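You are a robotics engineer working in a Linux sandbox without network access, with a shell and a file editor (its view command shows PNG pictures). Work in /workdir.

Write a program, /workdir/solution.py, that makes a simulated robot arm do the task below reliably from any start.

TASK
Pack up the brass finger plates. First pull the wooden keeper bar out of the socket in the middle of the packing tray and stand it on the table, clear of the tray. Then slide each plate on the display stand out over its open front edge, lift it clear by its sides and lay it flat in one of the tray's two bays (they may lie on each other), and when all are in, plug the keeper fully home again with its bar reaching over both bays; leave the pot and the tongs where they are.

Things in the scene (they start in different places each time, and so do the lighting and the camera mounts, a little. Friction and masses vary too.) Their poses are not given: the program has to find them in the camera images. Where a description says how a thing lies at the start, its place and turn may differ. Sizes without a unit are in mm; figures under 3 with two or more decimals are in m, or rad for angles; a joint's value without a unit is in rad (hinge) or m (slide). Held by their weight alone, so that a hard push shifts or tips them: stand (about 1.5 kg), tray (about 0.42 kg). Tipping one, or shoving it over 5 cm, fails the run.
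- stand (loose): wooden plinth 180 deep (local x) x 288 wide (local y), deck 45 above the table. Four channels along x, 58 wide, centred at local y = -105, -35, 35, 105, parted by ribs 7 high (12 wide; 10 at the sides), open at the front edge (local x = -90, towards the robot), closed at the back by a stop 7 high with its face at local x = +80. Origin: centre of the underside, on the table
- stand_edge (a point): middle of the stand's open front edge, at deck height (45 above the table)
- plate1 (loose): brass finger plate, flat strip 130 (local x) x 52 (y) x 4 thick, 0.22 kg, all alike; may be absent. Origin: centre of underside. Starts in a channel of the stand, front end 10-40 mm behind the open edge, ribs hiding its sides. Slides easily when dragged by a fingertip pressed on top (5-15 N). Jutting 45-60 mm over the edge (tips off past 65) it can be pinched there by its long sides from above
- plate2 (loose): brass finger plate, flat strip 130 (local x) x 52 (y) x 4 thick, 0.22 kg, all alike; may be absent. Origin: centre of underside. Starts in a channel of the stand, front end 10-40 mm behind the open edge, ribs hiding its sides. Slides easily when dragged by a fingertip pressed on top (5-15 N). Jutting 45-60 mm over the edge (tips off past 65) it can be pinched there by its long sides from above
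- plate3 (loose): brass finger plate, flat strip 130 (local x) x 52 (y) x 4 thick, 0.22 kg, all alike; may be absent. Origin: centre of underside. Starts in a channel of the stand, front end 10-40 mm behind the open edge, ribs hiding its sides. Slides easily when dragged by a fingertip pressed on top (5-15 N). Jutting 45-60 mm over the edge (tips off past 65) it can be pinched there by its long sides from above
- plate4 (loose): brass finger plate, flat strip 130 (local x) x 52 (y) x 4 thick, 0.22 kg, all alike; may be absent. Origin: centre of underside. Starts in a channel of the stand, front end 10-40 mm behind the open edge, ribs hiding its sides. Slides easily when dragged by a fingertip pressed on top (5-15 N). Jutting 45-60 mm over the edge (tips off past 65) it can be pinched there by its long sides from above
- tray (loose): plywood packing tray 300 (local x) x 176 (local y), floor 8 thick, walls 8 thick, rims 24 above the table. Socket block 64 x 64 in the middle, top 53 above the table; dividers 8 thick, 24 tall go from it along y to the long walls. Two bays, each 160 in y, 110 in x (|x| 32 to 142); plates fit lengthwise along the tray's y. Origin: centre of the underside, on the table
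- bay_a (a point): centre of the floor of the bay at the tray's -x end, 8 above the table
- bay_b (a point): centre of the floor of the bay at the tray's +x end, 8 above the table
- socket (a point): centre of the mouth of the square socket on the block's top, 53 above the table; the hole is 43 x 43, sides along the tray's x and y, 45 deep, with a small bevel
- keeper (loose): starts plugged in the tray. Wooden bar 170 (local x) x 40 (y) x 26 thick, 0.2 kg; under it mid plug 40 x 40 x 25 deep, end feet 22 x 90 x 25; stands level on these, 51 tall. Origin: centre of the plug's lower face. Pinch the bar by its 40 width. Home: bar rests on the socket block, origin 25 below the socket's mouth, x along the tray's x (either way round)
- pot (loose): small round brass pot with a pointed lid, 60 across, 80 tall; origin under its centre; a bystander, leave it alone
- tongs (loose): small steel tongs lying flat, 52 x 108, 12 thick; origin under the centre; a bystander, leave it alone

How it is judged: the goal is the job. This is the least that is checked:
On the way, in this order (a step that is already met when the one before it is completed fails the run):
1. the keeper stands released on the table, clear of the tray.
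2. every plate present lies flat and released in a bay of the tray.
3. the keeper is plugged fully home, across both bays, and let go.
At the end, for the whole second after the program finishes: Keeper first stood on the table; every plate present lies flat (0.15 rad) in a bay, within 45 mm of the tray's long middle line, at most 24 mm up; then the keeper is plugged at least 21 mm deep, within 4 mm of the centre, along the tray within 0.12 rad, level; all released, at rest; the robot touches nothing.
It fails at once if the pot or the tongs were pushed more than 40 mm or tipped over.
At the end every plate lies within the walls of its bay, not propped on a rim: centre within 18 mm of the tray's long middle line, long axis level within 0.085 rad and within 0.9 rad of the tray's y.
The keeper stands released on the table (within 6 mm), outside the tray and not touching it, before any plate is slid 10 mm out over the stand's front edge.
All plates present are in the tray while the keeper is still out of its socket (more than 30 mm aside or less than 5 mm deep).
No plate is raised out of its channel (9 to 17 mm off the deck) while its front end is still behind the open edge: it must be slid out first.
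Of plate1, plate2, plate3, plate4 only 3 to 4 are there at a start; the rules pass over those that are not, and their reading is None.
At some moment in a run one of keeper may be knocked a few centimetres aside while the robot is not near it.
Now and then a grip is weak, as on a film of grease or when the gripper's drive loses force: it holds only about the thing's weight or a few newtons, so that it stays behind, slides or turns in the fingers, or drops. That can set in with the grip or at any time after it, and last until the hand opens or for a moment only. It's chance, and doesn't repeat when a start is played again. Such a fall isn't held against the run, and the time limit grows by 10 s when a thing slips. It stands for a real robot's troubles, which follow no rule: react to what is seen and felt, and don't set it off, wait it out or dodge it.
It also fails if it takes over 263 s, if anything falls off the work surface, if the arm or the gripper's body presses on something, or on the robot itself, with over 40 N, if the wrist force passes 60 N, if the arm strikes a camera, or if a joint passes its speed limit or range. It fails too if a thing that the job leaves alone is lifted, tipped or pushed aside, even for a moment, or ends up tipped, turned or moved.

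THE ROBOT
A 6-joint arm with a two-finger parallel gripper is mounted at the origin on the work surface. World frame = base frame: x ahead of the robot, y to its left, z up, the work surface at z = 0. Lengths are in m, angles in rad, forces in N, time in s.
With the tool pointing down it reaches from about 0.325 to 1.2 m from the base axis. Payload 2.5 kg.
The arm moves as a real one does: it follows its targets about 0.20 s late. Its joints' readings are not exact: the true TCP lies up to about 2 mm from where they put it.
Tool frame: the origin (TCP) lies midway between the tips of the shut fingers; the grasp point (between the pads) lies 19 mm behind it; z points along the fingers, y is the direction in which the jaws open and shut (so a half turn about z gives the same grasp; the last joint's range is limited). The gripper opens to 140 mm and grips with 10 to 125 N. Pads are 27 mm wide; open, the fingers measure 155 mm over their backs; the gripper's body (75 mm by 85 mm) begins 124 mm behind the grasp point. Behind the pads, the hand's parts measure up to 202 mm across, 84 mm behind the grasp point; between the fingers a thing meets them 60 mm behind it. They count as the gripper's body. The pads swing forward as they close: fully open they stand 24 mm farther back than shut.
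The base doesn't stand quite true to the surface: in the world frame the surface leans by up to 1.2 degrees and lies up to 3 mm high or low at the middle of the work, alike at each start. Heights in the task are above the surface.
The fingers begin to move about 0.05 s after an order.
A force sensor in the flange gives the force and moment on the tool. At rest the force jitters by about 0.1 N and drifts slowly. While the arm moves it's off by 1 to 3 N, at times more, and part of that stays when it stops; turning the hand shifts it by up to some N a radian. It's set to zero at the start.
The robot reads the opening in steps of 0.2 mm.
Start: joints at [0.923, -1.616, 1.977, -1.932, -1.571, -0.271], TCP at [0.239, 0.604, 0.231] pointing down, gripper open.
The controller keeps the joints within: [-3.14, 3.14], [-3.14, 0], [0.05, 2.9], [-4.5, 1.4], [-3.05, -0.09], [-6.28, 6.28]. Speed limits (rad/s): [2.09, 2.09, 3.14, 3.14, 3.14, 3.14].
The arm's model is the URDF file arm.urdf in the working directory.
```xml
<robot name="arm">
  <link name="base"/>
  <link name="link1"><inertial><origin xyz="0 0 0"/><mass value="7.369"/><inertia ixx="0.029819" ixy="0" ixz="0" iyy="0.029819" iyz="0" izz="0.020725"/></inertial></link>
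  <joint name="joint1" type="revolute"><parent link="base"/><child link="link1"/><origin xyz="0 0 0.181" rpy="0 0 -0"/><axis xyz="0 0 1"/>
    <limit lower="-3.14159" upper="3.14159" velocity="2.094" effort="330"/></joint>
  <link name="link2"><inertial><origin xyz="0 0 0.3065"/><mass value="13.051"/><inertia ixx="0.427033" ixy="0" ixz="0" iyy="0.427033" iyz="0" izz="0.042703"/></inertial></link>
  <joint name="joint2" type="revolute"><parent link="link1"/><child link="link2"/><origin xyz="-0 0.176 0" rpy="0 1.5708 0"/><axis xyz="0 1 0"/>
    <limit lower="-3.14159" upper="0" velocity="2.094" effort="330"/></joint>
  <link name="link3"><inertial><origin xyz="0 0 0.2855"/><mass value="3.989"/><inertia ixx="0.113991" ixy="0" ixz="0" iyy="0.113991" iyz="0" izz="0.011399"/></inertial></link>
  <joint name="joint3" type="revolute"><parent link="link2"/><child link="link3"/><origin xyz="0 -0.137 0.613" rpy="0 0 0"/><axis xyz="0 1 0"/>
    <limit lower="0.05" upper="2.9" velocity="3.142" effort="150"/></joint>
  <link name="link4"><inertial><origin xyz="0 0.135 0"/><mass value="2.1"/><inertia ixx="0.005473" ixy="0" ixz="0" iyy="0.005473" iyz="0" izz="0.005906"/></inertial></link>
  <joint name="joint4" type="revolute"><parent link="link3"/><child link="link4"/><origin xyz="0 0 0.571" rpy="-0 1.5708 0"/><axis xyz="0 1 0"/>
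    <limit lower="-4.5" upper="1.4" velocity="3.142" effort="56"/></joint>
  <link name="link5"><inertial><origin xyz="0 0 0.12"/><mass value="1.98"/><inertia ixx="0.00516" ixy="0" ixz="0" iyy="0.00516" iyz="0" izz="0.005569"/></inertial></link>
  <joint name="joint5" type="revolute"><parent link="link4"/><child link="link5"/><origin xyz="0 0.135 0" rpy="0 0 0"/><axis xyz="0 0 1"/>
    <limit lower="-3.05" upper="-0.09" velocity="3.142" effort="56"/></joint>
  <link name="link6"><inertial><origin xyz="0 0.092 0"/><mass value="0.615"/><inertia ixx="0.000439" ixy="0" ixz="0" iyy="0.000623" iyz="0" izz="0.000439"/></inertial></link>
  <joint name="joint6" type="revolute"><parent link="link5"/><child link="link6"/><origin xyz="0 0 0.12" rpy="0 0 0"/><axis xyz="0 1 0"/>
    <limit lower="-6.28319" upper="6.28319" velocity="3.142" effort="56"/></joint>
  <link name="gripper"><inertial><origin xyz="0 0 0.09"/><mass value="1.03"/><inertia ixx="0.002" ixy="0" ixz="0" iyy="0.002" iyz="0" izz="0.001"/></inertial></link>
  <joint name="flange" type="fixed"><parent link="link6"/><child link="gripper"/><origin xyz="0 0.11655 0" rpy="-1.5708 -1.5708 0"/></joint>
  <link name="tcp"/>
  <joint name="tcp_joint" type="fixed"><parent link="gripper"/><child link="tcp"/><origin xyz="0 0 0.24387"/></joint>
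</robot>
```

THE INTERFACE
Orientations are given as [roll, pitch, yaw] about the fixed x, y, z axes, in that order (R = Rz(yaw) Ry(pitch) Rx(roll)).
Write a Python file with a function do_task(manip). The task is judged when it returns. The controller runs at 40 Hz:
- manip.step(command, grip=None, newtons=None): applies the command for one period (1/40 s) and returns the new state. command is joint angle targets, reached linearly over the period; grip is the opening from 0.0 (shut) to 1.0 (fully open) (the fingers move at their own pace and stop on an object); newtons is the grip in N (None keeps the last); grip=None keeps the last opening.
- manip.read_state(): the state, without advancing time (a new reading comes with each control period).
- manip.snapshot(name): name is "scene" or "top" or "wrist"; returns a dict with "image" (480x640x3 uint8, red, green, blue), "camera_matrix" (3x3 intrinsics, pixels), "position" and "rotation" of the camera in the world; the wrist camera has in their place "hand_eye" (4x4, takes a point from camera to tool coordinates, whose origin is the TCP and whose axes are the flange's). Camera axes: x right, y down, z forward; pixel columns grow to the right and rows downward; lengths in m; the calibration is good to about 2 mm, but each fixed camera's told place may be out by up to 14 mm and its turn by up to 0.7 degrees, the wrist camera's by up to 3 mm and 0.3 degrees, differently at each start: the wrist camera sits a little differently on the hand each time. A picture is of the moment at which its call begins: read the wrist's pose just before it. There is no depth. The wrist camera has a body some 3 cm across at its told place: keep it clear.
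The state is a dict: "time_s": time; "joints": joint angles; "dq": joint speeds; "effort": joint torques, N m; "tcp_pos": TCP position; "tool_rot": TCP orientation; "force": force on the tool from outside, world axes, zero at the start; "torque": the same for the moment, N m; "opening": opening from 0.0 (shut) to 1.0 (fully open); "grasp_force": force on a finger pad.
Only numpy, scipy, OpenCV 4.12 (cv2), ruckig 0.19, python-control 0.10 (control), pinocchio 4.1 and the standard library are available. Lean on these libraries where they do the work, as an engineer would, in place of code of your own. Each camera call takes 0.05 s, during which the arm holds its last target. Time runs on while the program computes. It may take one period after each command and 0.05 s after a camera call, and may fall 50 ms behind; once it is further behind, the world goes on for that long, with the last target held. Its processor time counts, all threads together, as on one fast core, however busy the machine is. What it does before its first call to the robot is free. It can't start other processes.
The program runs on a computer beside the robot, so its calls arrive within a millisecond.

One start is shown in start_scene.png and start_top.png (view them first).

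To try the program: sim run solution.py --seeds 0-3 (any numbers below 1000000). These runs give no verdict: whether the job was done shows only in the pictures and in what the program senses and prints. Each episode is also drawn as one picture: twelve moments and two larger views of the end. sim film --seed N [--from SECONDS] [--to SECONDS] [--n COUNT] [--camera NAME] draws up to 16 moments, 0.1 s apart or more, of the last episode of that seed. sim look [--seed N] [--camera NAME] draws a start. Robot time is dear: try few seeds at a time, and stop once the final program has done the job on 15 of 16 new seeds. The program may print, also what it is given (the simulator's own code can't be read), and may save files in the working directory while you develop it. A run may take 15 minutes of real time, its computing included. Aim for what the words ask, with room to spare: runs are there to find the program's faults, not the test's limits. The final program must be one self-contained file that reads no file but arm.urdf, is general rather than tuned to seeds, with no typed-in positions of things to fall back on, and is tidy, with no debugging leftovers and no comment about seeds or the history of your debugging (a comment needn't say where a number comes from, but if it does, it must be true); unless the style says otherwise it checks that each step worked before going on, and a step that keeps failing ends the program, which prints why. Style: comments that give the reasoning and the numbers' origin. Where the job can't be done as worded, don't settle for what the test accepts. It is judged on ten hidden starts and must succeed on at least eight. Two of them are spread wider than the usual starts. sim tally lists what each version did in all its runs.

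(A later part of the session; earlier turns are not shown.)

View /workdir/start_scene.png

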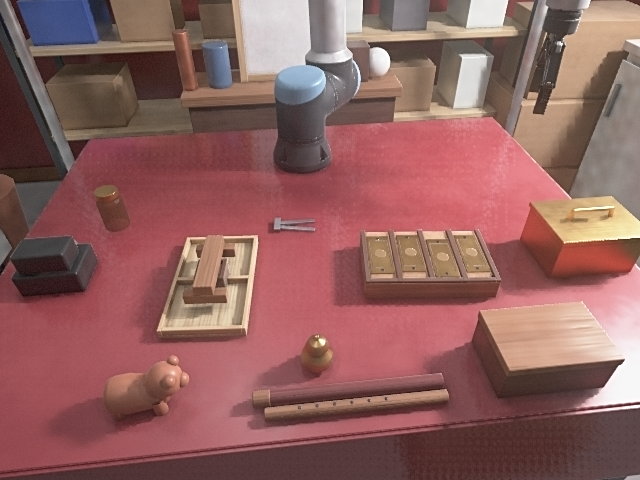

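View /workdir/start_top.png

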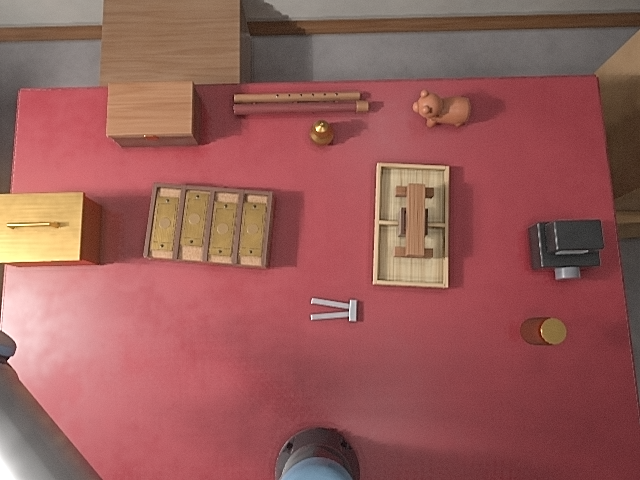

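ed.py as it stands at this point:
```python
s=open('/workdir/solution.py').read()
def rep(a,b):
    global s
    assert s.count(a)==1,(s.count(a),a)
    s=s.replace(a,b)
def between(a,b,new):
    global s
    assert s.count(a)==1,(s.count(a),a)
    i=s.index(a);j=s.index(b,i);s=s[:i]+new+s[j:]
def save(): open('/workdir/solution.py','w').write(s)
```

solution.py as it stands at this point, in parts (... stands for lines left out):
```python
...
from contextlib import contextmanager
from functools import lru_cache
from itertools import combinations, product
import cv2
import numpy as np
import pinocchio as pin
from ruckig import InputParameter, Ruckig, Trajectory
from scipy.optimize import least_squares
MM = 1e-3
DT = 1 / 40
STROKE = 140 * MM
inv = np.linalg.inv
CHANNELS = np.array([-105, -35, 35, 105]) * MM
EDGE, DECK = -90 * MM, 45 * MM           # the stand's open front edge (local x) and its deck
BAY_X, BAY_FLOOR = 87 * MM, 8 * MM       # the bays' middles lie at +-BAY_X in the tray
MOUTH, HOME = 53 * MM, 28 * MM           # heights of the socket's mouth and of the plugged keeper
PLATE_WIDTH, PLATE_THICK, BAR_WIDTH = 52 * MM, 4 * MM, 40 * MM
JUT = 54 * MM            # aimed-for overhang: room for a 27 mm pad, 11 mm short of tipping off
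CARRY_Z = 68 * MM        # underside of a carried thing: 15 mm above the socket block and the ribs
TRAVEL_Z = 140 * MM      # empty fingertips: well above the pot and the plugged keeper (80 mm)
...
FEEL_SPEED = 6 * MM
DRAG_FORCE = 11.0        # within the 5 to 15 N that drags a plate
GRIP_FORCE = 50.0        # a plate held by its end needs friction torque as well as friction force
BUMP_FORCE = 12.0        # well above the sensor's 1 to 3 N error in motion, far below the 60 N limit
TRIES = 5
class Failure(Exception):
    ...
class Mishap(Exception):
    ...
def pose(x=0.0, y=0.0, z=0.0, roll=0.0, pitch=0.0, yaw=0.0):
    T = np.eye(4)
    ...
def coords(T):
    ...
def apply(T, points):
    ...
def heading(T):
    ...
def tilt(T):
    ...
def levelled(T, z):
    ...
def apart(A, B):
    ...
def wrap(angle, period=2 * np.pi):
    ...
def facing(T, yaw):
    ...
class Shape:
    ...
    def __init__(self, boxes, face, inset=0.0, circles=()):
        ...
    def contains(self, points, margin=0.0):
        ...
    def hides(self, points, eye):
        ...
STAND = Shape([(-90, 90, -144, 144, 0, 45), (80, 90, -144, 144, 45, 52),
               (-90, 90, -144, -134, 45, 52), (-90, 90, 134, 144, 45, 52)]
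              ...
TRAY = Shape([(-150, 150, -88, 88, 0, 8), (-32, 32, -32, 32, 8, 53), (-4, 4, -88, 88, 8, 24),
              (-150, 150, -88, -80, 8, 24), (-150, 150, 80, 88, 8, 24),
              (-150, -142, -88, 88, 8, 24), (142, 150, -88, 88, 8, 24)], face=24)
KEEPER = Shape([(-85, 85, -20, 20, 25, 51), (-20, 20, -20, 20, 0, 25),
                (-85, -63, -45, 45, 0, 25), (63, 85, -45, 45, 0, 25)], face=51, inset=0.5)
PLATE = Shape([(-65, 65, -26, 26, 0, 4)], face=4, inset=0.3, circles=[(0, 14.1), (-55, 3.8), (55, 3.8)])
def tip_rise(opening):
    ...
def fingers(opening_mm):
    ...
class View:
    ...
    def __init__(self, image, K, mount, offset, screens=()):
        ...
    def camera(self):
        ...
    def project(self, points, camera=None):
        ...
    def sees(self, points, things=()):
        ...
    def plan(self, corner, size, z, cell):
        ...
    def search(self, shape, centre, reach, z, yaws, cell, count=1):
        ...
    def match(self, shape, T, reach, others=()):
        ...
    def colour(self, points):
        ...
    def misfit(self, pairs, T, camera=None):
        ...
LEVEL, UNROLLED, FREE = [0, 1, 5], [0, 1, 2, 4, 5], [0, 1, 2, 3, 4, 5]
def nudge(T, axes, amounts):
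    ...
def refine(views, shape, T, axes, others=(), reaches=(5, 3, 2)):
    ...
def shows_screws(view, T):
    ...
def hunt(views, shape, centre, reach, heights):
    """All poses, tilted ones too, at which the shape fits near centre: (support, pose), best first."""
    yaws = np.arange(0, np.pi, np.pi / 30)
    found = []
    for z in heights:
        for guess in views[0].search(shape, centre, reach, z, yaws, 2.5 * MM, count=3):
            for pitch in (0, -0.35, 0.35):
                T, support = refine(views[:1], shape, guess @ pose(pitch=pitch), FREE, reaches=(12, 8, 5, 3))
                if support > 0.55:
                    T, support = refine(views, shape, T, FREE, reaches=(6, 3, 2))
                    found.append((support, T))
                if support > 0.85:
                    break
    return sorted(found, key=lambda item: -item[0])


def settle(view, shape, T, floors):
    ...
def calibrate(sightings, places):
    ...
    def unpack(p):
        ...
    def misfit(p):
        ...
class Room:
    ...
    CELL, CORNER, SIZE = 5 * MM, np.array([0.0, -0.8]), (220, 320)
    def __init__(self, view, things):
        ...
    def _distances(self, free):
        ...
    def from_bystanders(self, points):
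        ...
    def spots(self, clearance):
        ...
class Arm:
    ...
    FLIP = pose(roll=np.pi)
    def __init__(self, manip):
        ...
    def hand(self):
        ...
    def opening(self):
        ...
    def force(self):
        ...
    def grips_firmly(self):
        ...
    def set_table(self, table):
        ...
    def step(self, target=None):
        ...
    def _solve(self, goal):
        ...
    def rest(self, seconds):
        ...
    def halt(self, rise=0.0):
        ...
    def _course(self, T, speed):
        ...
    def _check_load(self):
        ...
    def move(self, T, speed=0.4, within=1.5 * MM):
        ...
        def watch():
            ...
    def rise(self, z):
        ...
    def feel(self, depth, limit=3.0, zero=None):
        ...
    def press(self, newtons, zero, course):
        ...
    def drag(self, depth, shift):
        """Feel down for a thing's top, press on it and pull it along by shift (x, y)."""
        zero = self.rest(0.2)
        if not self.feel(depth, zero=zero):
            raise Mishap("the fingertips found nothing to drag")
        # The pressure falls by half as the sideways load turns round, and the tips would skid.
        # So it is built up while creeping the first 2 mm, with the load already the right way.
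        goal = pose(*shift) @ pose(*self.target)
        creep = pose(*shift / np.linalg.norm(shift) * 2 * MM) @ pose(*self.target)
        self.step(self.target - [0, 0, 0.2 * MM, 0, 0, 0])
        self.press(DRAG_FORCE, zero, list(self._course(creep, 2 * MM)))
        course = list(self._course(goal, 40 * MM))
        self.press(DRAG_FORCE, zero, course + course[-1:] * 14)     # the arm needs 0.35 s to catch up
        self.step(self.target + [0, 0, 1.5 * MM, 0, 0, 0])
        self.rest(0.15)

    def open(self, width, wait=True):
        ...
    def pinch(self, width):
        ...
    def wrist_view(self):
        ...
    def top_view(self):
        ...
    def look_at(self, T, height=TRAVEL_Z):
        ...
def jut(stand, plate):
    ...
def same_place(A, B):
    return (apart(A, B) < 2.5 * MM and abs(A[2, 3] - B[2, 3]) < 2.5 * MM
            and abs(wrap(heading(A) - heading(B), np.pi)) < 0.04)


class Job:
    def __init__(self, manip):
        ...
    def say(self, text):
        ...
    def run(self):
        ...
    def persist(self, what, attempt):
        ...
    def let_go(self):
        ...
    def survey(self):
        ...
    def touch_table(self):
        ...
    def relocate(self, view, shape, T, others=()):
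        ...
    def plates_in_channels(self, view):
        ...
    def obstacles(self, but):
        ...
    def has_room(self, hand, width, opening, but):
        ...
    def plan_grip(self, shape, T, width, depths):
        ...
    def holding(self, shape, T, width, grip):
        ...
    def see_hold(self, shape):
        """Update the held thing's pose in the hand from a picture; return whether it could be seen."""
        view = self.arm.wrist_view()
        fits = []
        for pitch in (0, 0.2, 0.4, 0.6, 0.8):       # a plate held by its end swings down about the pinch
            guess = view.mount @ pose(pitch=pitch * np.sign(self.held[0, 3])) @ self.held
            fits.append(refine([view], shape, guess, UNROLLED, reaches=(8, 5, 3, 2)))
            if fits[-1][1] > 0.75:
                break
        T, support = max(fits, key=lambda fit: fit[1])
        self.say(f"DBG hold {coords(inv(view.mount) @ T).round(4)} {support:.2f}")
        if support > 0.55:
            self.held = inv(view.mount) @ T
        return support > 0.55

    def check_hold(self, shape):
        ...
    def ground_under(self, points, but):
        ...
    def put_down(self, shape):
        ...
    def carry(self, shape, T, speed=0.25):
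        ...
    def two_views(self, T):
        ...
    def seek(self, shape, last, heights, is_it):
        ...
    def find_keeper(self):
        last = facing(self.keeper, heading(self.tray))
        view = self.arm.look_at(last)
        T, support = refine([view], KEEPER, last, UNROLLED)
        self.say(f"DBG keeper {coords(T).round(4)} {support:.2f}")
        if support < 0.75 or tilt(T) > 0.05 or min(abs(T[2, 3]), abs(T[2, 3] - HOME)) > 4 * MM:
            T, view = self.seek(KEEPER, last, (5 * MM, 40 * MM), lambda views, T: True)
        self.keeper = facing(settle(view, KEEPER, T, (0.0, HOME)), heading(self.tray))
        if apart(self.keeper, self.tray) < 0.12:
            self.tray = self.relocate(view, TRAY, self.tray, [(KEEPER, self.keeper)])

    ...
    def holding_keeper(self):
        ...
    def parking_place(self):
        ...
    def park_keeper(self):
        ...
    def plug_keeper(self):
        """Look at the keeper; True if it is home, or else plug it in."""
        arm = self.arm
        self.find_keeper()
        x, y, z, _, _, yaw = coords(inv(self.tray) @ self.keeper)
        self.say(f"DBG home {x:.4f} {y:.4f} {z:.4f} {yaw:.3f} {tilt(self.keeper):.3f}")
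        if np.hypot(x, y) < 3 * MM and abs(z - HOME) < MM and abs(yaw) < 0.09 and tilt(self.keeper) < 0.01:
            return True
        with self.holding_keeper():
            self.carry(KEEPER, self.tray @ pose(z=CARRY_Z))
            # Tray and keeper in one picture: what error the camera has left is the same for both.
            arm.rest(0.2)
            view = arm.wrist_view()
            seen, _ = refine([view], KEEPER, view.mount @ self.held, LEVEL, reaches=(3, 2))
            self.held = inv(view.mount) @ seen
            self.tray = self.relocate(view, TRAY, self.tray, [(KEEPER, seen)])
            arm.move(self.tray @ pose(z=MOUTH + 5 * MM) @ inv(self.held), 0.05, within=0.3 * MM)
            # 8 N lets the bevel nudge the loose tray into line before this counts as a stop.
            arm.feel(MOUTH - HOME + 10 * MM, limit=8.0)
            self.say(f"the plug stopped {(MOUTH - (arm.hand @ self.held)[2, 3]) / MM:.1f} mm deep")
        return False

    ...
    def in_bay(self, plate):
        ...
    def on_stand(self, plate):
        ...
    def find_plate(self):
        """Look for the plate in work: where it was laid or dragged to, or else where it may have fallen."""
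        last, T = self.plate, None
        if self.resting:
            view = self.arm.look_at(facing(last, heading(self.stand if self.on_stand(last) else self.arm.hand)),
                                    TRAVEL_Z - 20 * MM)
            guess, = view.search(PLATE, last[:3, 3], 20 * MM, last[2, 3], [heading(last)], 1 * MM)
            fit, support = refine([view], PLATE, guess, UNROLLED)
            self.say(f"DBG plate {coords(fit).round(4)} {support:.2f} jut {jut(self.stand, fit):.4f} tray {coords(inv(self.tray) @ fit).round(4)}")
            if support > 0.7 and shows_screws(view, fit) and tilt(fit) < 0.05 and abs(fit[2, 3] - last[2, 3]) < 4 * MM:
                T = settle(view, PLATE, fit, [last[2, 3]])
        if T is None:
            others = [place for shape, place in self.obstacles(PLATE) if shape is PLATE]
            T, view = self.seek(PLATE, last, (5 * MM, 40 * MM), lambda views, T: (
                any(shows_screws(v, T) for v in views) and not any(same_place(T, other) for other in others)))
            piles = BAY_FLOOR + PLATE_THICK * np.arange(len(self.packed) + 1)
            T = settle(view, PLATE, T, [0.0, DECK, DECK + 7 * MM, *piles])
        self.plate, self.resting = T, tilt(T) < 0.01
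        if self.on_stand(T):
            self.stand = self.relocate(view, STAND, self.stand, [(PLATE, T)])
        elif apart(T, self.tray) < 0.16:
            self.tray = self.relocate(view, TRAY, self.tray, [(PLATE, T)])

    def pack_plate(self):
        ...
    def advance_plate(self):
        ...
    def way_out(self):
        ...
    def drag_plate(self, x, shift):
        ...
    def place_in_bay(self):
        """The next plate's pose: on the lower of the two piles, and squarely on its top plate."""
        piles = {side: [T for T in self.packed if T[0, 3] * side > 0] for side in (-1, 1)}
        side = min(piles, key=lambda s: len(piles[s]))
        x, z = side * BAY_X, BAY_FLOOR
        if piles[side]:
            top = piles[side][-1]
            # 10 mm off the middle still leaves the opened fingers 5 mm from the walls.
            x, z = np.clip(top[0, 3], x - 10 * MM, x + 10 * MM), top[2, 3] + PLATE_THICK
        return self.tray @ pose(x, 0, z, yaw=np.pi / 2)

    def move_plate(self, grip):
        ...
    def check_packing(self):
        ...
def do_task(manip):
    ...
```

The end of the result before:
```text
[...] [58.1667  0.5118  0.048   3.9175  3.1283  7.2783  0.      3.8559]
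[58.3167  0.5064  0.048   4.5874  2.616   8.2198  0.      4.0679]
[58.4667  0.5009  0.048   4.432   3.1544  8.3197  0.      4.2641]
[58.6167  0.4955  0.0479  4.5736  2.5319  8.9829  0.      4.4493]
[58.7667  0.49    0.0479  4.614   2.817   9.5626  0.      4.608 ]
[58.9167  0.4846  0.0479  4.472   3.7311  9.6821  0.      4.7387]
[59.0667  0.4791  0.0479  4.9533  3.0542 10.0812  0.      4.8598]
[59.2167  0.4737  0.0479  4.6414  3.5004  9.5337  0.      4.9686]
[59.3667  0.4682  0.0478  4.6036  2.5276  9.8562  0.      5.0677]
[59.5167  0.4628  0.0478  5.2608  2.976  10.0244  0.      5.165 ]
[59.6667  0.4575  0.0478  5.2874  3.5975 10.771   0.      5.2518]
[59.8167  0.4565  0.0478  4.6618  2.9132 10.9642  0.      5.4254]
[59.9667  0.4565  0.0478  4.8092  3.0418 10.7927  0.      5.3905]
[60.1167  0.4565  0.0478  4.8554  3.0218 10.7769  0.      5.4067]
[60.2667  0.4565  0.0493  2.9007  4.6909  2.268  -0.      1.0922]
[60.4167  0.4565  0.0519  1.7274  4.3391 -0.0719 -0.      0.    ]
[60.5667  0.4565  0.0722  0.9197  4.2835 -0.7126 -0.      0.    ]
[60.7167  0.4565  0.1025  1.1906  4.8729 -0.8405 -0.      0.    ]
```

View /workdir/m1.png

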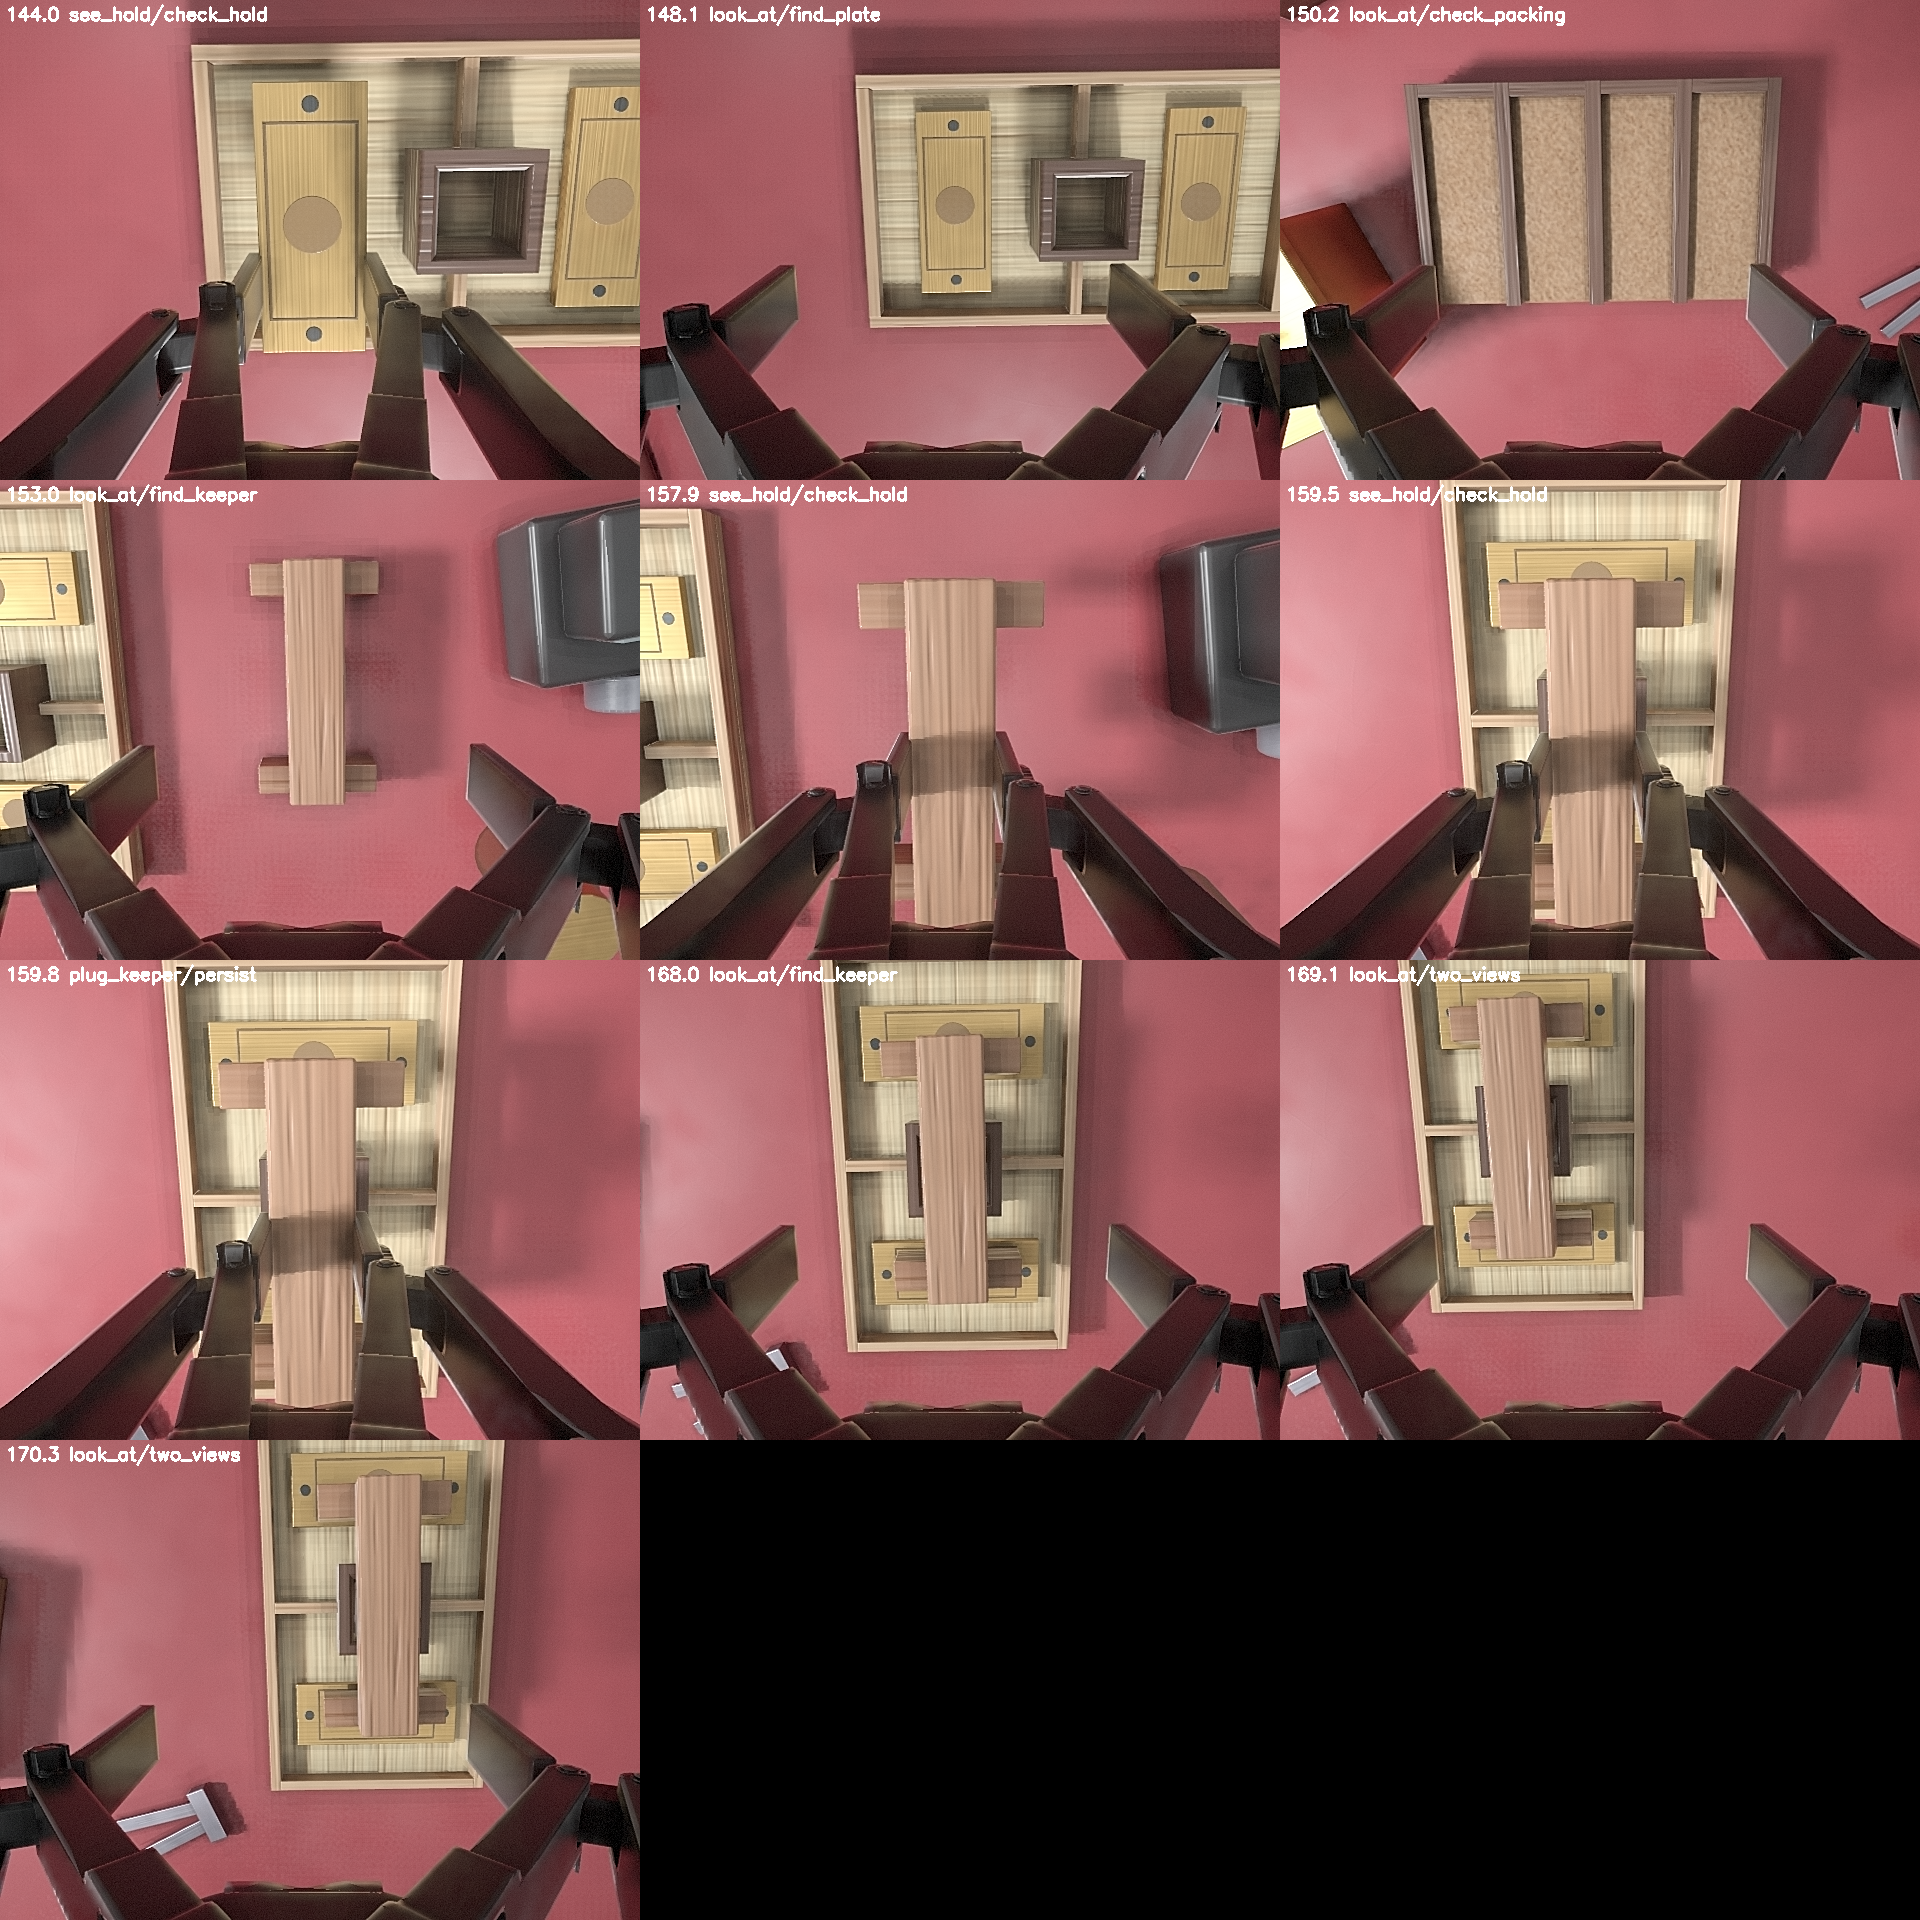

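```bash
cd /workdir; python3 - <<'E'
from ed import *
rep("""        if support > 0.55:
            self.held = inv(view.mount) @ T
        return support > 0.55
""","""        if support < 0.55:
            return False
        before = view.mount @ self.held
        change = inv(before) @ T
        if tilt(change) < 0.06 and abs(change[2, 3]) < 4 * MM:      # no more than one picture's noise
            T, _ = refine([view], shape, before, LEVEL)
        self.held = inv(view.mount) @ T
        return True
""")
rep("""(apart(A, B) < 2.5 * MM and abs(A[2, 3] - B[2, 3]) < 2.5 * MM
            and abs(wrap(heading(A) - heading(B), np.pi)) < 0.04)""","apart(A, B) < 3 * MM and abs(wrap(heading(A) - heading(B), np.pi)) < 0.05")
rep("tilt(fit) < 0.05 and abs(fit[2, 3] - last[2, 3]) < 4 * MM:\n                T = settle(view, PLATE, fit, [last[2, 3]])",
    "tilt(fit) < 0.07 and abs(fit[2, 3] - last[2, 3]) < 5 * MM:\n                T, _ = refine([view], PLATE, levelled(fit, last[2, 3]), LEVEL)")
rep("        x, z = side * BAY_X, BAY_FLOOR\n","        x, y, z = side * BAY_X, -4 * MM, BAY_FLOOR\n")
rep("""            x, z = np.clip(top[0, 3], x - 10 * MM, x + 10 * MM), top[2, 3] + PLATE_THICK
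        return self.tray @ pose(x, 0, z,""","""            x, z = np.clip(top[0, 3], x - 10 * MM, x + 10 * MM), top[2, 3] + PLATE_THICK
            y = -np.copysign(4 * MM, top[1, 3])     # staggered, so that a picture tells the two apart
        return self.tray @ pose(x, y, z,""")
rep("tilt(T) > 0.05 or min(","tilt(T) > 0.06 or min(")
rep("self.target - [0, 0, 0.2 * MM, 0, 0, 0]","self.target - [0, 0, 0.3 * MM, 0, 0, 0]")
rep("MOUTH + 5 * MM) @ inv","MOUTH + 4 * MM) @ inv")
save()
E
cat > data/faults.json <<'E'
{"5":[[1,1.45,2],[3,1.3,2],[5,4.6,2]],
 "6":[[2,0.6,2],[4,2.6,2],[6,5.2,2]],
 "7":[[2,2.0,2],[4,4.2,2],[7,2.2,2]]}
E
time sim run dev.py --seeds 2,5,8 | grep -v -e "DBG reloc"
```

```text
seed 2: ran (214.08 s, 7.76 s of it while the program computed)
  peaks (forces smoothed over 0.04 s; joint_speed as a share of its limit): {'wrist_N': 20.69, 'joint_speed': 0.67}
  printed:
    LOG 5
    [ 37.5 s] found the tray and the stand, with 3 plates
    [ 39.9 s] DBG keeper [ 0.5583 -0.2464  0.0299 -0.     -0.01   -0.229 ] 0.82
    [ 44.4 s] DBG hold [ 0.0001  0.     -0.0307  0.0029 -0.0342 -0.0131] 0.76
    FAULT [1, 1.45, 2, 1] at 45.0 [ 0.588 -0.295  0.099  0.     0.    -0.224]
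    [ 46.4 s] DBG hold [-0.0005  0.0003 -0.0314  0.0004  0.0007 -0.0132] 0.00
    [ 46.4 s] DBG hold [-0.0005  0.0003 -0.0314  0.0004  0.0007 -0.0132] 0.00
    [ 47.4 s] standing the keeper on the table: it slipped out of the fingers; looking again
    [ 49.1 s] DBG keeper [ 0.7267 -0.5249  0.0467 -0.      0.     -0.2227] 0.06
    [ 54.4 s] DBG sought [ 0.6277 -0.4407 -0.0014  0.0091  0.0143  2.9027] 0.88
    [ 59.4 s] DBG hold [-0.0009 -0.     -0.0331  0.0005 -0.0108 -0.0016] 0.93
    [ 60.7 s] DBG hold [-0.0009  0.0001 -0.0331  0.0005 -0.0119 -0.0011] 0.94
    [ 61.5 s] DBG hold [-0.001   0.0001 -0.0333  0.0004 -0.0018 -0.001 ] 0.91
    [ 65.9 s] DBG keeper [ 0.7275 -0.525  -0.0005  0.0002 -0.0094 -0.2186] 0.86
    [ 65.9 s] the keeper stands on the table
    [ 68.6 s] DBG plate [ 0.5304  0.1401  0.0469 -0.     -0.0365 -0.1664] 0.94 jut -0.0275 tray [-0.112   0.3703  0.0469 -0.     -0.0365  0.0563]
    [ 77.3 s] DBG plate [ 0.4513  0.1533  0.047  -0.     -0.0316 -0.1677] 0.97 jut 0.0522 tray [-0.1921  0.3657  0.047  -0.     -0.0316  0.0551]
    [ 81.6 s] DBG hold [ 0.0276 -0.0002  0.0054 -0.0001 -0.0169  0.0034] 0.93
    FAULT [3, 1.3, 2, 1] at 82.3 [ 0.447  0.12   0.063  0.    -0.    -0.166]
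    [ 84.7 s] packing plate 1: it slipped out of the fingers; looking again
    [ 92.2 s] DBG sought [ 0.4826  0.0812  0.0017 -0.065   0.0159  2.9782] 0.95
    [102.4 s] DBG sought [ 0.4849  0.0415  0.0014 -0.0152  0.0142  2.9837] 1.00
    [108.0 s] DBG hold [-0.001  -0.0004  0.0018  0.0001 -0.0181 -0.0041] 0.97
    [110.6 s] DBG hold [-0.0011 -0.0004  0.0017  0.0001 -0.0146 -0.0065] 0.87
    [112.2 s] DBG hold [-0.0006 -0.0004  0.0029  0.0001 -0.0229 -0.0069] 0.96
    [116.7 s] DBG plate [ 0.4723 -0.2294  0.0123  0.0001 -0.0605  1.3479] 0.96 jut -0.0901 tray [-0.0871 -0.0028  0.0123  0.0001 -0.0605  1.5706]
    [116.7 s] plate 1 lies in its bay
    [118.8 s] DBG plate [ 0.5422  0.2086  0.0474 -0.     -0.0434 -0.1445] 0.96 jut -0.0274 tray [-0.1166  0.4396  0.0474 -0.     -0.0434  0.0786]
    [127.6 s] DBG plate [ 0.4628  0.2221  0.0475 -0.     -0.0354 -0.1455] 0.97 jut 0.0522 tray [-0.197   0.4352  0.0475 -0.     -0.0354  0.0776]
    [131.8 s] DBG hold [ 0.0297 -0.0002  0.0057 -0.0002 -0.0189  0.0045] 0.90
    [135.3 s] DBG hold [ 0.0298 -0.0002  0.0049 -0.0002 -0.0015  0.0053] 0.99
    FAULT [5, 4.6, 2, 1] at 135.8 [ 0.567  0.004  0.063 -0.    -0.    -1.797]
    [137.2 s] DBG hold [ 0.0265 -0.0006 -0.0038 -0.0026  0.908  -0.0056] 0.34
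    [137.3 s] DBG hold [ 0.0295  0.0006  0.0108 -0.0002 -0.1754  0.0022] 0.35
    [138.3 s] packing plate 2: it slipped out of the fingers; looking again
    [155.7 s] DBG sought [ 0.5728 -0.0621  0.0007  0.0053  0.0012  1.3641] 1.00
    [160.8 s] DBG hold [-0.0013 -0.0003  0.0011 -0.0009 -0.0033 -0.0046] 0.99
    [162.4 s] DBG hold [-0.0011 -0.0004  0.0017 -0.0009 -0.0097 -0.0067] 0.93
    [166.9 s] DBG plate [ 0.642  -0.2696  0.0081  0.      0.0126 -1.7974] 0.88 jut -0.2646 tray [ 0.0866 -0.0047  0.0081  0.      0.0126 -1.5742]
    [166.9 s] plate 2 lies in its bay
    [169.4 s] DBG plate [ 0.5621  0.3487  0.0478 -0.     -0.0473 -0.1697] 0.95 jut -0.0249 tray [-0.127   0.58    0.0478 -0.     -0.0473  0.0531]
    [178.1 s] DBG plate [ 0.486   0.3618  0.0472 -0.     -0.0279 -0.1705] 0.97 jut 0.0526 tray [-0.2042  0.5759  0.0472 -0.     -0.0279  0.0523]
    [182.3 s] DBG hold [ 0.0297 -0.0003  0.0059 -0.0003 -0.0197  0.0049] 0.93
    [186.3 s] DBG hold [ 0.0298 -0.0002  0.005  -0.0003 -0.0017  0.0047] 0.98
    [187.9 s] DBG hold [ 0.0298 -0.0003  0.0052 -0.0003 -0.0023  0.0033] 0.99
    [192.1 s] DBG plate [ 0.4725 -0.2221  0.012  -0.      0.0171 -1.7919] 0.98 jut -0.0912 tray [-0.0883  0.0035  0.012  -0.      0.0171 -1.5691]
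    [192.1 s] plate 3 lies in its bay
    [197.3 s] DBG keeper [ 0.7276 -0.525  -0.0009  0.     -0.0122 -0.2194] 0.90
    [197.3 s] DBG home 0.2275 -0.2355 0.0000 0.006 0.000
    [202.2 s] DBG hold [-0.0008  0.0002 -0.0331  0.0004 -0.0058 -0.0064] 0.95
    [204.2 s] DBG hold [ 0.0001  0.     -0.0314  0.0004 -0.0292 -0.0099] 0.78
    [210.4 s] the plug stopped 23.9 mm deep
    [212.5 s] DBG keeper [ 0.5578 -0.2463  0.0283 -0.0002 -0.0054 -0.2156] 0.77
    [212.5 s] DBG home -0.0001 -0.0003 0.0280 0.009 0.000
    [212.5 s] done: 3 plates packed and the keeper is home
seed 5: stopped at 219.33 s: the program stopped with an error, or used up its computing time (219.33 s, 11.26 s of it while the program computed)
  peaks (forces smoothed over 0.04 s; joint_speed as a share of its limit): {'wrist_N': 23.23, 'joint_speed': 0.66}
  printed:
    Traceback (most recent call last):
      File "/workdir/dev.py", line 35, in do_task
        finally: pickle.dump((np.array(tap.log),tap.shots,job.room),open(f'data/run{k}.pkl','wb'))
                 ~~~~~~~~~~~^^^^^^^^^^^^^^^^^^^^^^^^^^^^^^^^^^^^^^^^^^^^^^^^^^^^^^^^^^^^^^^^^^^^^^
    OSError: [Errno 27] File too large
    LOG 7
    [ 35.9 s] found the tray and the stand, with 3 plates
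    [ 38.1 s] DBG keeper [ 0.5729  0.2613  0.0293  0.     -0.0009 -0.2272] 0.82
    [ 42.6 s] DBG hold [ 0.0006  0.0006 -0.031  -0.0002 -0.0128 -0.0135] 0.87
    [ 44.6 s] DBG hold [ 0.0004  0.0007 -0.0314 -0.0002 -0.0042 -0.0082] 0.88
    [ 45.5 s] DBG hold [ 0.0007  0.0007 -0.0328 -0.0002 -0.0102 -0.0072] 0.91
    [ 50.0 s] DBG keeper [ 0.244   0.3592 -0.0013  0.     -0.0035 -0.2241] 0.89
    [ 50.0 s] the keeper stands on the table
    [ 52.5 s] DBG plate [ 0.54   -0.1513  0.0467  0.     -0.0238 -0.0809] 0.96 jut -0.0191 tray [ 0.0632 -0.4088  0.0467  0.     -0.0238  0.1483]
    [ 61.1 s] DBG plate [ 0.4685 -0.1455  0.0467 -0.     -0.0237 -0.0802] 0.99 jut 0.0526 tray [-0.0077 -0.4194  0.0467 -0.     -0.0237  0.149 ]
    [ 65.3 s] DBG hold [ 0.03    0.      0.0048  0.0003 -0.0097 -0.0014] 1.00
    FAULT [2, 2.0, 2, 1] at 66.7 [ 0.49  -0.089  0.063 -0.    -0.     0.229]
    [ 68.3 s] DBG hold [ 0.035  -0.0005  0.0163 -0.0106 -0.1704 -0.0144] 0.15
    [ 68.4 s] DBG hold [ 0.0202  0.0015 -0.0107  0.0824  1.0437  0.1042] 0.15
    [ 69.1 s] packing plate 1: it slipped out of the fingers; looking again
    [ 76.0 s] DBG sought [ 0.5245 -0.0551  0.0009  0.0163 -0.0096  0.1242] 0.98
    [ 81.2 s] DBG hold [ 0.0004  0.0001  0.0015  0.0004 -0.0092 -0.0045] 0.99
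    [ 83.3 s] DBG hold [ 0.0005  0.0003  0.0021  0.0004 -0.0109 -0.0048] 0.90
    [ 85.2 s] DBG hold [ 0.0008  0.0002  0.0029  0.0003 -0.0143 -0.006 ] 0.83
    [ 89.6 s] DBG plate [ 0.4859  0.2772  0.0123 -0.0002 -0.0589  1.3514] 0.88 jut 0.0150 tray [-0.0868 -0.0038  0.0123 -0.0002 -0.0589  1.5806]
    [ 89.6 s] plate 1 lies in its bay
    [ 91.8 s] DBG plate [ 0.5384 -0.222   0.0451  0.     -0.0116 -0.0861] 0.97 jut -0.0234 tray [ 0.078  -0.4781  0.0451  0.     -0.0116  0.1438]
    [100.5 s] DBG plate [ 0.4623 -0.2159  0.0456  0.     -0.0164 -0.0858] 1.00 jut 0.0527 tray [ 0.0025 -0.4895  0.0456  0.     -0.0164  0.1441]
    [104.7 s] DBG hold [ 0.0279 -0.0002  0.0029  0.0002  0.0316 -0.0117] 0.91
    [107.9 s] DBG hold [ 0.0279 -0.0001  0.0031  0.0002  0.0304 -0.0117] 0.93
    FAULT [4, 4.2, 2, 1] at 108.2 [ 0.55  -0.02   0.063  0.    -0.     1.352]
    [109.6 s] DBG hold [ 0.0275 -0.0006  0.0053  0.0036  0.9125  0.0056] 0.38
    [109.8 s] DBG hold [ 0.0272 -0.0006  0.0067  0.0076  0.9241  0.0097] 0.37
    [110.7 s] packing plate 2: it slipped out of the fingers; looking again
    [132.0 s] DBG sought [ 0.5642  0.0269  0.0002 -0.0075 -0.0073  1.3297] 0.97
    [137.1 s] DBG hold [ 0.0006  0.0002  0.0016  0.0009 -0.009  -0.0029] 0.93
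    [138.7 s] DBG hold [ 0.0008  0.0001  0.0022  0.0009 -0.0123 -0.0048] 0.88
    [143.2 s] DBG plate [ 0.6552  0.2379  0.0127 -0.0002 -0.0622  1.3468] 0.80 jut -0.1560 tray [ 0.087  -0.0036  0.0127 -0.0002 -0.0622  1.5767]
    [143.2 s] plate 2 lies in its bay
    [145.6 s] DBG plate [ 0.5372 -0.3625  0.0447  0.     -0.0137 -0.0909] 0.97 jut -0.0343 tray [ 0.1088 -0.6152  0.0447  0.     -0.0137  0.139 ]
    [154.6 s] DBG plate [ 0.4496 -0.3554  0.0451  0.     -0.0135 -0.0908] 0.98 jut 0.0532 tray [ 0.0219 -0.6282  0.0451  0.     -0.0135  0.1391]
    [158.8 s] DBG hold [ 0.028   0.0001  0.0045  0.0003 -0.0087 -0.0021] 0.94
    [162.6 s] DBG hold [ 0.0281  0.0002  0.0046  0.0003 -0.0016 -0.0026] 0.94
    [164.4 s] DBG hold [ 0.0282  0.0001  0.0051  0.0003 -0.0105 -0.0014] 0.88
    [168.6 s] DBG plate [ 0.4879  0.2848  0.0141  0.     -0.0356  1.3406] 0.88 jut 0.0153 tray [-0.0867  0.0038  0.0141  0.     -0.0356  1.5705]
    [168.6 s] plate 3 lies in its bay
    [173.6 s] DBG keeper [ 0.2439  0.3593 -0.001  -0.     -0.0027 -0.2253] 0.90
    [173.6 s] DBG home -0.3412 0.0207 0.0000 0.005 0.000
    [178.5 s] DBG hold [ 0.      0.0007 -0.0321 -0.0007  0.0048 -0.0056] 0.91
    FAULT [7, 2.2, 2, 1] at 179.5 [ 0.393  0.315  0.099  0.     0.    -0.225]
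    [180.5 s] DBG hold [-0.0013  0.0012 -0.0342 -0.0006  0.0313 -0.0055] 0.60
    [180.7 s] DBG hold [-0.0027  0.002  -0.0364 -0.0007  0.0653 -0.0049] 0.59
    [181.9 s] plugging the keeper in: it slipped out of the fingers; looking again
    [183.5 s] DBG keeper [ 0.5671  0.2636  0.0582 -0.0005  0.1758 -0.2363] 0.40
    [189.0 s] DBG sought [0.6615 0.2749 0.0242 0.2173 0.0487 2.8974] 0.35
    [195.0 s] DBG sought [0.4121 0.3051 0.0193 0.041  0.1797 3.0128] 0.82
    [195.0 s] DBG home -0.1650 0.0063 0.0193 0.101 0.184
    [198.8 s] plugging the keeper in: the grip is weak; looking again
    [200.9 s] DBG keeper [ 0.4123  0.3047  0.0201 -0.0406 -0.1773 -0.1314] 0.80
    [203.2 s] DBG sought [0.4107 0.3049 0.0186 0.0376 0.2188 3.0072] 0.88
    [203.2 s] DBG home -0.1663 0.0058 0.0186 0.095 0.222
    [209.2 s] DBG hold [ 0.0074 -0.     -0.03   -0.0006 -0.2471 -0.0069] 0.91
    [210.6 s] DBG hold [ 0.0075  0.0008 -0.0299  0.002  -0.2352 -0.0177] 0.82
    [217.0 s] the plug stopped 24.8 mm deep
    [219.3 s] DBG keeper [ 0.5706  0.2614  0.0266  0.      0.0379 -0.2242] 0.80
    [219.3 s] DBG home -0.0004 -0.0001 0.0280 0.003 0.000
    [219.3 s] done: 3 plates packed and the keeper is home
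seed 8: stopped at 241.30 s: the program stopped with an error, or used up its computing time (241.3 s, 13.85 s of it while the program computed)
  peaks (forces smoothed over 0.04 s; joint_speed as a share of its limit): {'wrist_N': 23.43, 'joint_speed': 0.63}
  printed:
    Traceback (most recent call last):
      File "/workdir/dev.py", line 35, in do_task
        finally: pickle.dump((np.array(tap.log),tap.shots,job.room),open(f'data/run{k}.pkl','wb'))
                 ~~~~~~~~~~~^^^^^^^^^^^^^^^^^^^^^^^^^^^^^^^^^^^^^^^^^^^^^^^^^^^^^^^^^^^^^^^^^^^^^^
    OSError: [Errno 27] File too large
    LOG 6
    [ 37.3 s] found the tray and the stand, with 3 plates
    [ 39.5 s] DBG keeper [ 0.4584  0.1971  0.0309  0.     -0.0157 -0.2041] 0.82
    [ 44.0 s] DBG hold [ 0.0005 -0.0003 -0.0303 -0.0002 -0.0213 -0.0081] 0.84
    [ 46.0 s] DBG hold [ 0.0014 -0.0003 -0.0421 -0.0002 -0.0389 -0.0085] 0.92
    [ 46.0 s] DBG hold [ 0.0014 -0.0003 -0.0421 -0.0002 -0.0395 -0.0085] 0.93
    [ 49.8 s] standing the keeper on the table: it moved in the fingers; looking again
    [ 51.9 s] DBG keeper [ 0.3192  0.489  -0.0032  0.0003  0.0254 -0.2122] 0.87
    [ 51.9 s] the keeper stands on the table
    [ 54.7 s] DBG plate [ 0.5798 -0.164   0.0473 -0.     -0.0345  0.4568] 0.96 jut -0.0147 tray [ 0.1932 -0.3279  0.0473 -0.     -0.0345  0.6605]
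    [ 63.1 s] DBG plate [ 0.5194 -0.1954  0.0468  0.     -0.0273  0.4542] 0.97 jut 0.0532 tray [ 0.1404 -0.3709  0.0468  0.     -0.0273  0.6579]
    [ 67.4 s] DBG hold [ 0.0281 -0.0003  0.0057  0.0005 -0.0179  0.002 ] 0.93
    FAULT [2, 0.6, 2, 1] at 67.4 [ 0.494 -0.208  0.062  0.     0.     0.453]
    [ 69.8 s] packing plate 1: it slipped out of the fingers; looking again
    [ 91.3 s] DBG sought [ 0.428  -0.2417  0.0013  0.035  -0.0138  0.4616] 0.94
    [ 96.4 s] DBG hold [-0.0001 -0.0003  0.0018  0.0009 -0.0094  0.0003] 0.98
    [ 98.2 s] DBG hold [ 0.     -0.0003  0.0022  0.0009 -0.0105 -0.0019] 0.94
    [ 99.9 s] DBG hold [-0.0001 -0.0003  0.0026  0.0009 -0.0288 -0.0023] 1.00
    [104.4 s] DBG plate [ 0.3707  0.2107  0.012   0.0001 -0.0514  1.3623] 0.95 jut -0.0217 tray [-0.0875 -0.0033  0.012   0.0001 -0.0514  1.5659]
    [104.4 s] plate 1 lies in its bay
    [106.5 s] DBG plate [ 0.6199 -0.2208  0.0462  0.     -0.0231  0.4793] 0.97 jut -0.0246 tray [ 0.2439 -0.3754  0.0462  0.     -0.0231  0.6835]
    [115.3 s] DBG plate [ 0.5504 -0.257   0.0459  0.     -0.0201  0.4762] 0.97 jut 0.0533 tray [ 0.1831 -0.4249  0.0459  0.     -0.0201  0.6804]
    [119.5 s] DBG hold [ 0.028  -0.0003  0.0052  0.0005 -0.0172  0.0005] 0.95
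    FAULT [4, 2.6, 2, 1] at 121.5 [ 0.495 -0.065  0.063 -0.    -0.     0.845]
    [122.4 s] DBG hold [ 0.0261 -0.0018 -0.0106 -0.0007  0.4434 -0.0021] 0.27
    [122.4 s] DBG hold [ 0.0289 -0.0005  0.0159  0.     -0.1954 -0.0064] 0.26
    [123.9 s] packing plate 2: it slipped out of the fingers; looking again
    [127.1 s] DBG sought [ 0.5094 -0.0144  0.0011  0.0153 -0.0101  0.5731] 0.92
    [133.3 s] DBG hold [-0.0002 -0.0003  0.0013  0.0007 -0.0062 -0.002 ] 0.96
    [135.0 s] DBG hold [ 0.0002 -0.0003  0.0024  0.0007 -0.0106 -0.0037] 0.94
    [136.3 s] DBG hold [-0.     -0.0004  0.0026  0.0007 -0.025  -0.004 ] 0.93
    [140.8 s] DBG plate [ 0.5413  0.1755  0.0117  0.0001 -0.047   1.3649] 0.95 jut -0.1586 tray [ 0.0865 -0.0033  0.0117  0.0001 -0.047   1.5691]
    [140.8 s] plate 2 lies in its bay
    [142.9 s] DBG plate [ 0.657  -0.2831  0.0457  0.     -0.0208  0.4846] 0.98 jut -0.0295 tray [ 0.2931 -0.4287  0.0457  0.     -0.0208  0.6892]
    [151.7 s] DBG plate [ 0.5831 -0.3214  0.0455  0.     -0.021   0.483 ] 0.98 jut 0.0535 tray [ 0.2285 -0.4811  0.0455  0.     -0.021   0.6877]
    [155.9 s] DBG hold [ 0.0281 -0.0002  0.0051  0.0006 -0.018  -0.0011] 0.92
    [159.1 s] DBG hold [ 0.0281 -0.0003  0.0052  0.0006 -0.0076 -0.0003] 0.95
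    FAULT [6, 5.2, 2, 1] at 160.6 [ 0.378  0.175  0.063 -0.    -0.     1.366]
    [160.9 s] DBG hold [ 0.0286  0.0003 -0.001   0.0001  0.407  -0.0041] 0.47
    [161.0 s] DBG hold [ 0.0263  0.0006 -0.0131 -0.042   0.8342 -0.0587] 0.46
    [163.0 s] packing plate 3: it slipped out of the fingers; looking again
    [166.3 s] DBG sought [ 0.3743  0.2153  0.0138 -0.0547 -0.0239  1.398 ] 0.98
    [166.3 s] plate 3 lies in its bay
    [172.1 s] DBG keeper [ 0.3199  0.4887 -0.0018  0.      0.0127 -0.2124] 0.88
    [172.1 s] DBG home -0.1932 0.2584 0.0000 -0.009 0.000
    [176.9 s] DBG hold [-0.0001 -0.0001 -0.0319 -0.0007 -0.0247 -0.0073] 0.93
    [178.9 s] DBG hold [ 0.0005 -0.0002 -0.031  -0.0007 -0.0208 -0.0078] 0.82
    [185.2 s] the plug stopped 23.9 mm deep
    [187.3 s] DBG keeper [ 0.4576  0.1963  0.0321  0.0001 -0.0381 -0.2019] 0.80
    [193.3 s] DBG sought [0.4568 0.1943 0.0266 0.0665 0.0102 2.9393] 0.78
    [193.3 s] DBG home -0.0000 -0.0018 0.0266 0.002 0.067
    [198.0 s] DBG hold [ 0.0008 -0.0006 -0.0276 -0.0001 -0.0418  0.0001] 0.82
    [198.7 s] DBG hold [ 0.001  -0.0006 -0.0274 -0.0001 -0.0453  0.    ] 0.77
    [201.0 s] the plug stopped -0.8 mm deep
    [203.0 s] DBG keeper [ 0.4593  0.1956  0.0613  0.     -0.1115 -0.1978] 0.58
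    [208.4 s] DBG sought [ 0.5062  0.2077  0.048  -0.1162  0.0084  2.9367] 0.54
    [214.5 s] DBG sought [ 0.4316  0.1754  0.0199  0.2051 -0.059   2.9559] 0.60
    [214.5 s] DBG home -0.0207 -0.0255 0.0199 0.019 0.213
    [218.3 s] plugging the keeper in: the fingers shut to 43 mm instead of 40; looking again
    [220.6 s] DBG keeper [ 0.4327  0.1744  0.0199 -0.2056 -0.0031 -0.1937] 0.53
    [226.2 s] DBG sought [ 0.5235  0.2057  0.0264 -0.0861  0.2178  2.8889] 0.46
    [231.6 s] DBG sought [ 0.4896  0.2116  0.0487 -0.1347 -0.0001  2.9383] 0.46
    [237.9 s] DBG sought [ 0.335   0.2172 -0.0049 -0.0457  0.1614  1.3955] 0.49
    [241.2 s] stopped: what was dropped or knocked can't be found lying so that it can be gripped
seed 2 drawn, picture: /workdir/pics/film_11_2.png
seed 5 drawn, picture: /workdir/pics/film_11_5.png
seed 8 drawn, picture: /workdir/pics/film_11_8.png
3 run

real	8m10.753s
user	0m0.049s
sys	0m0.011s
```

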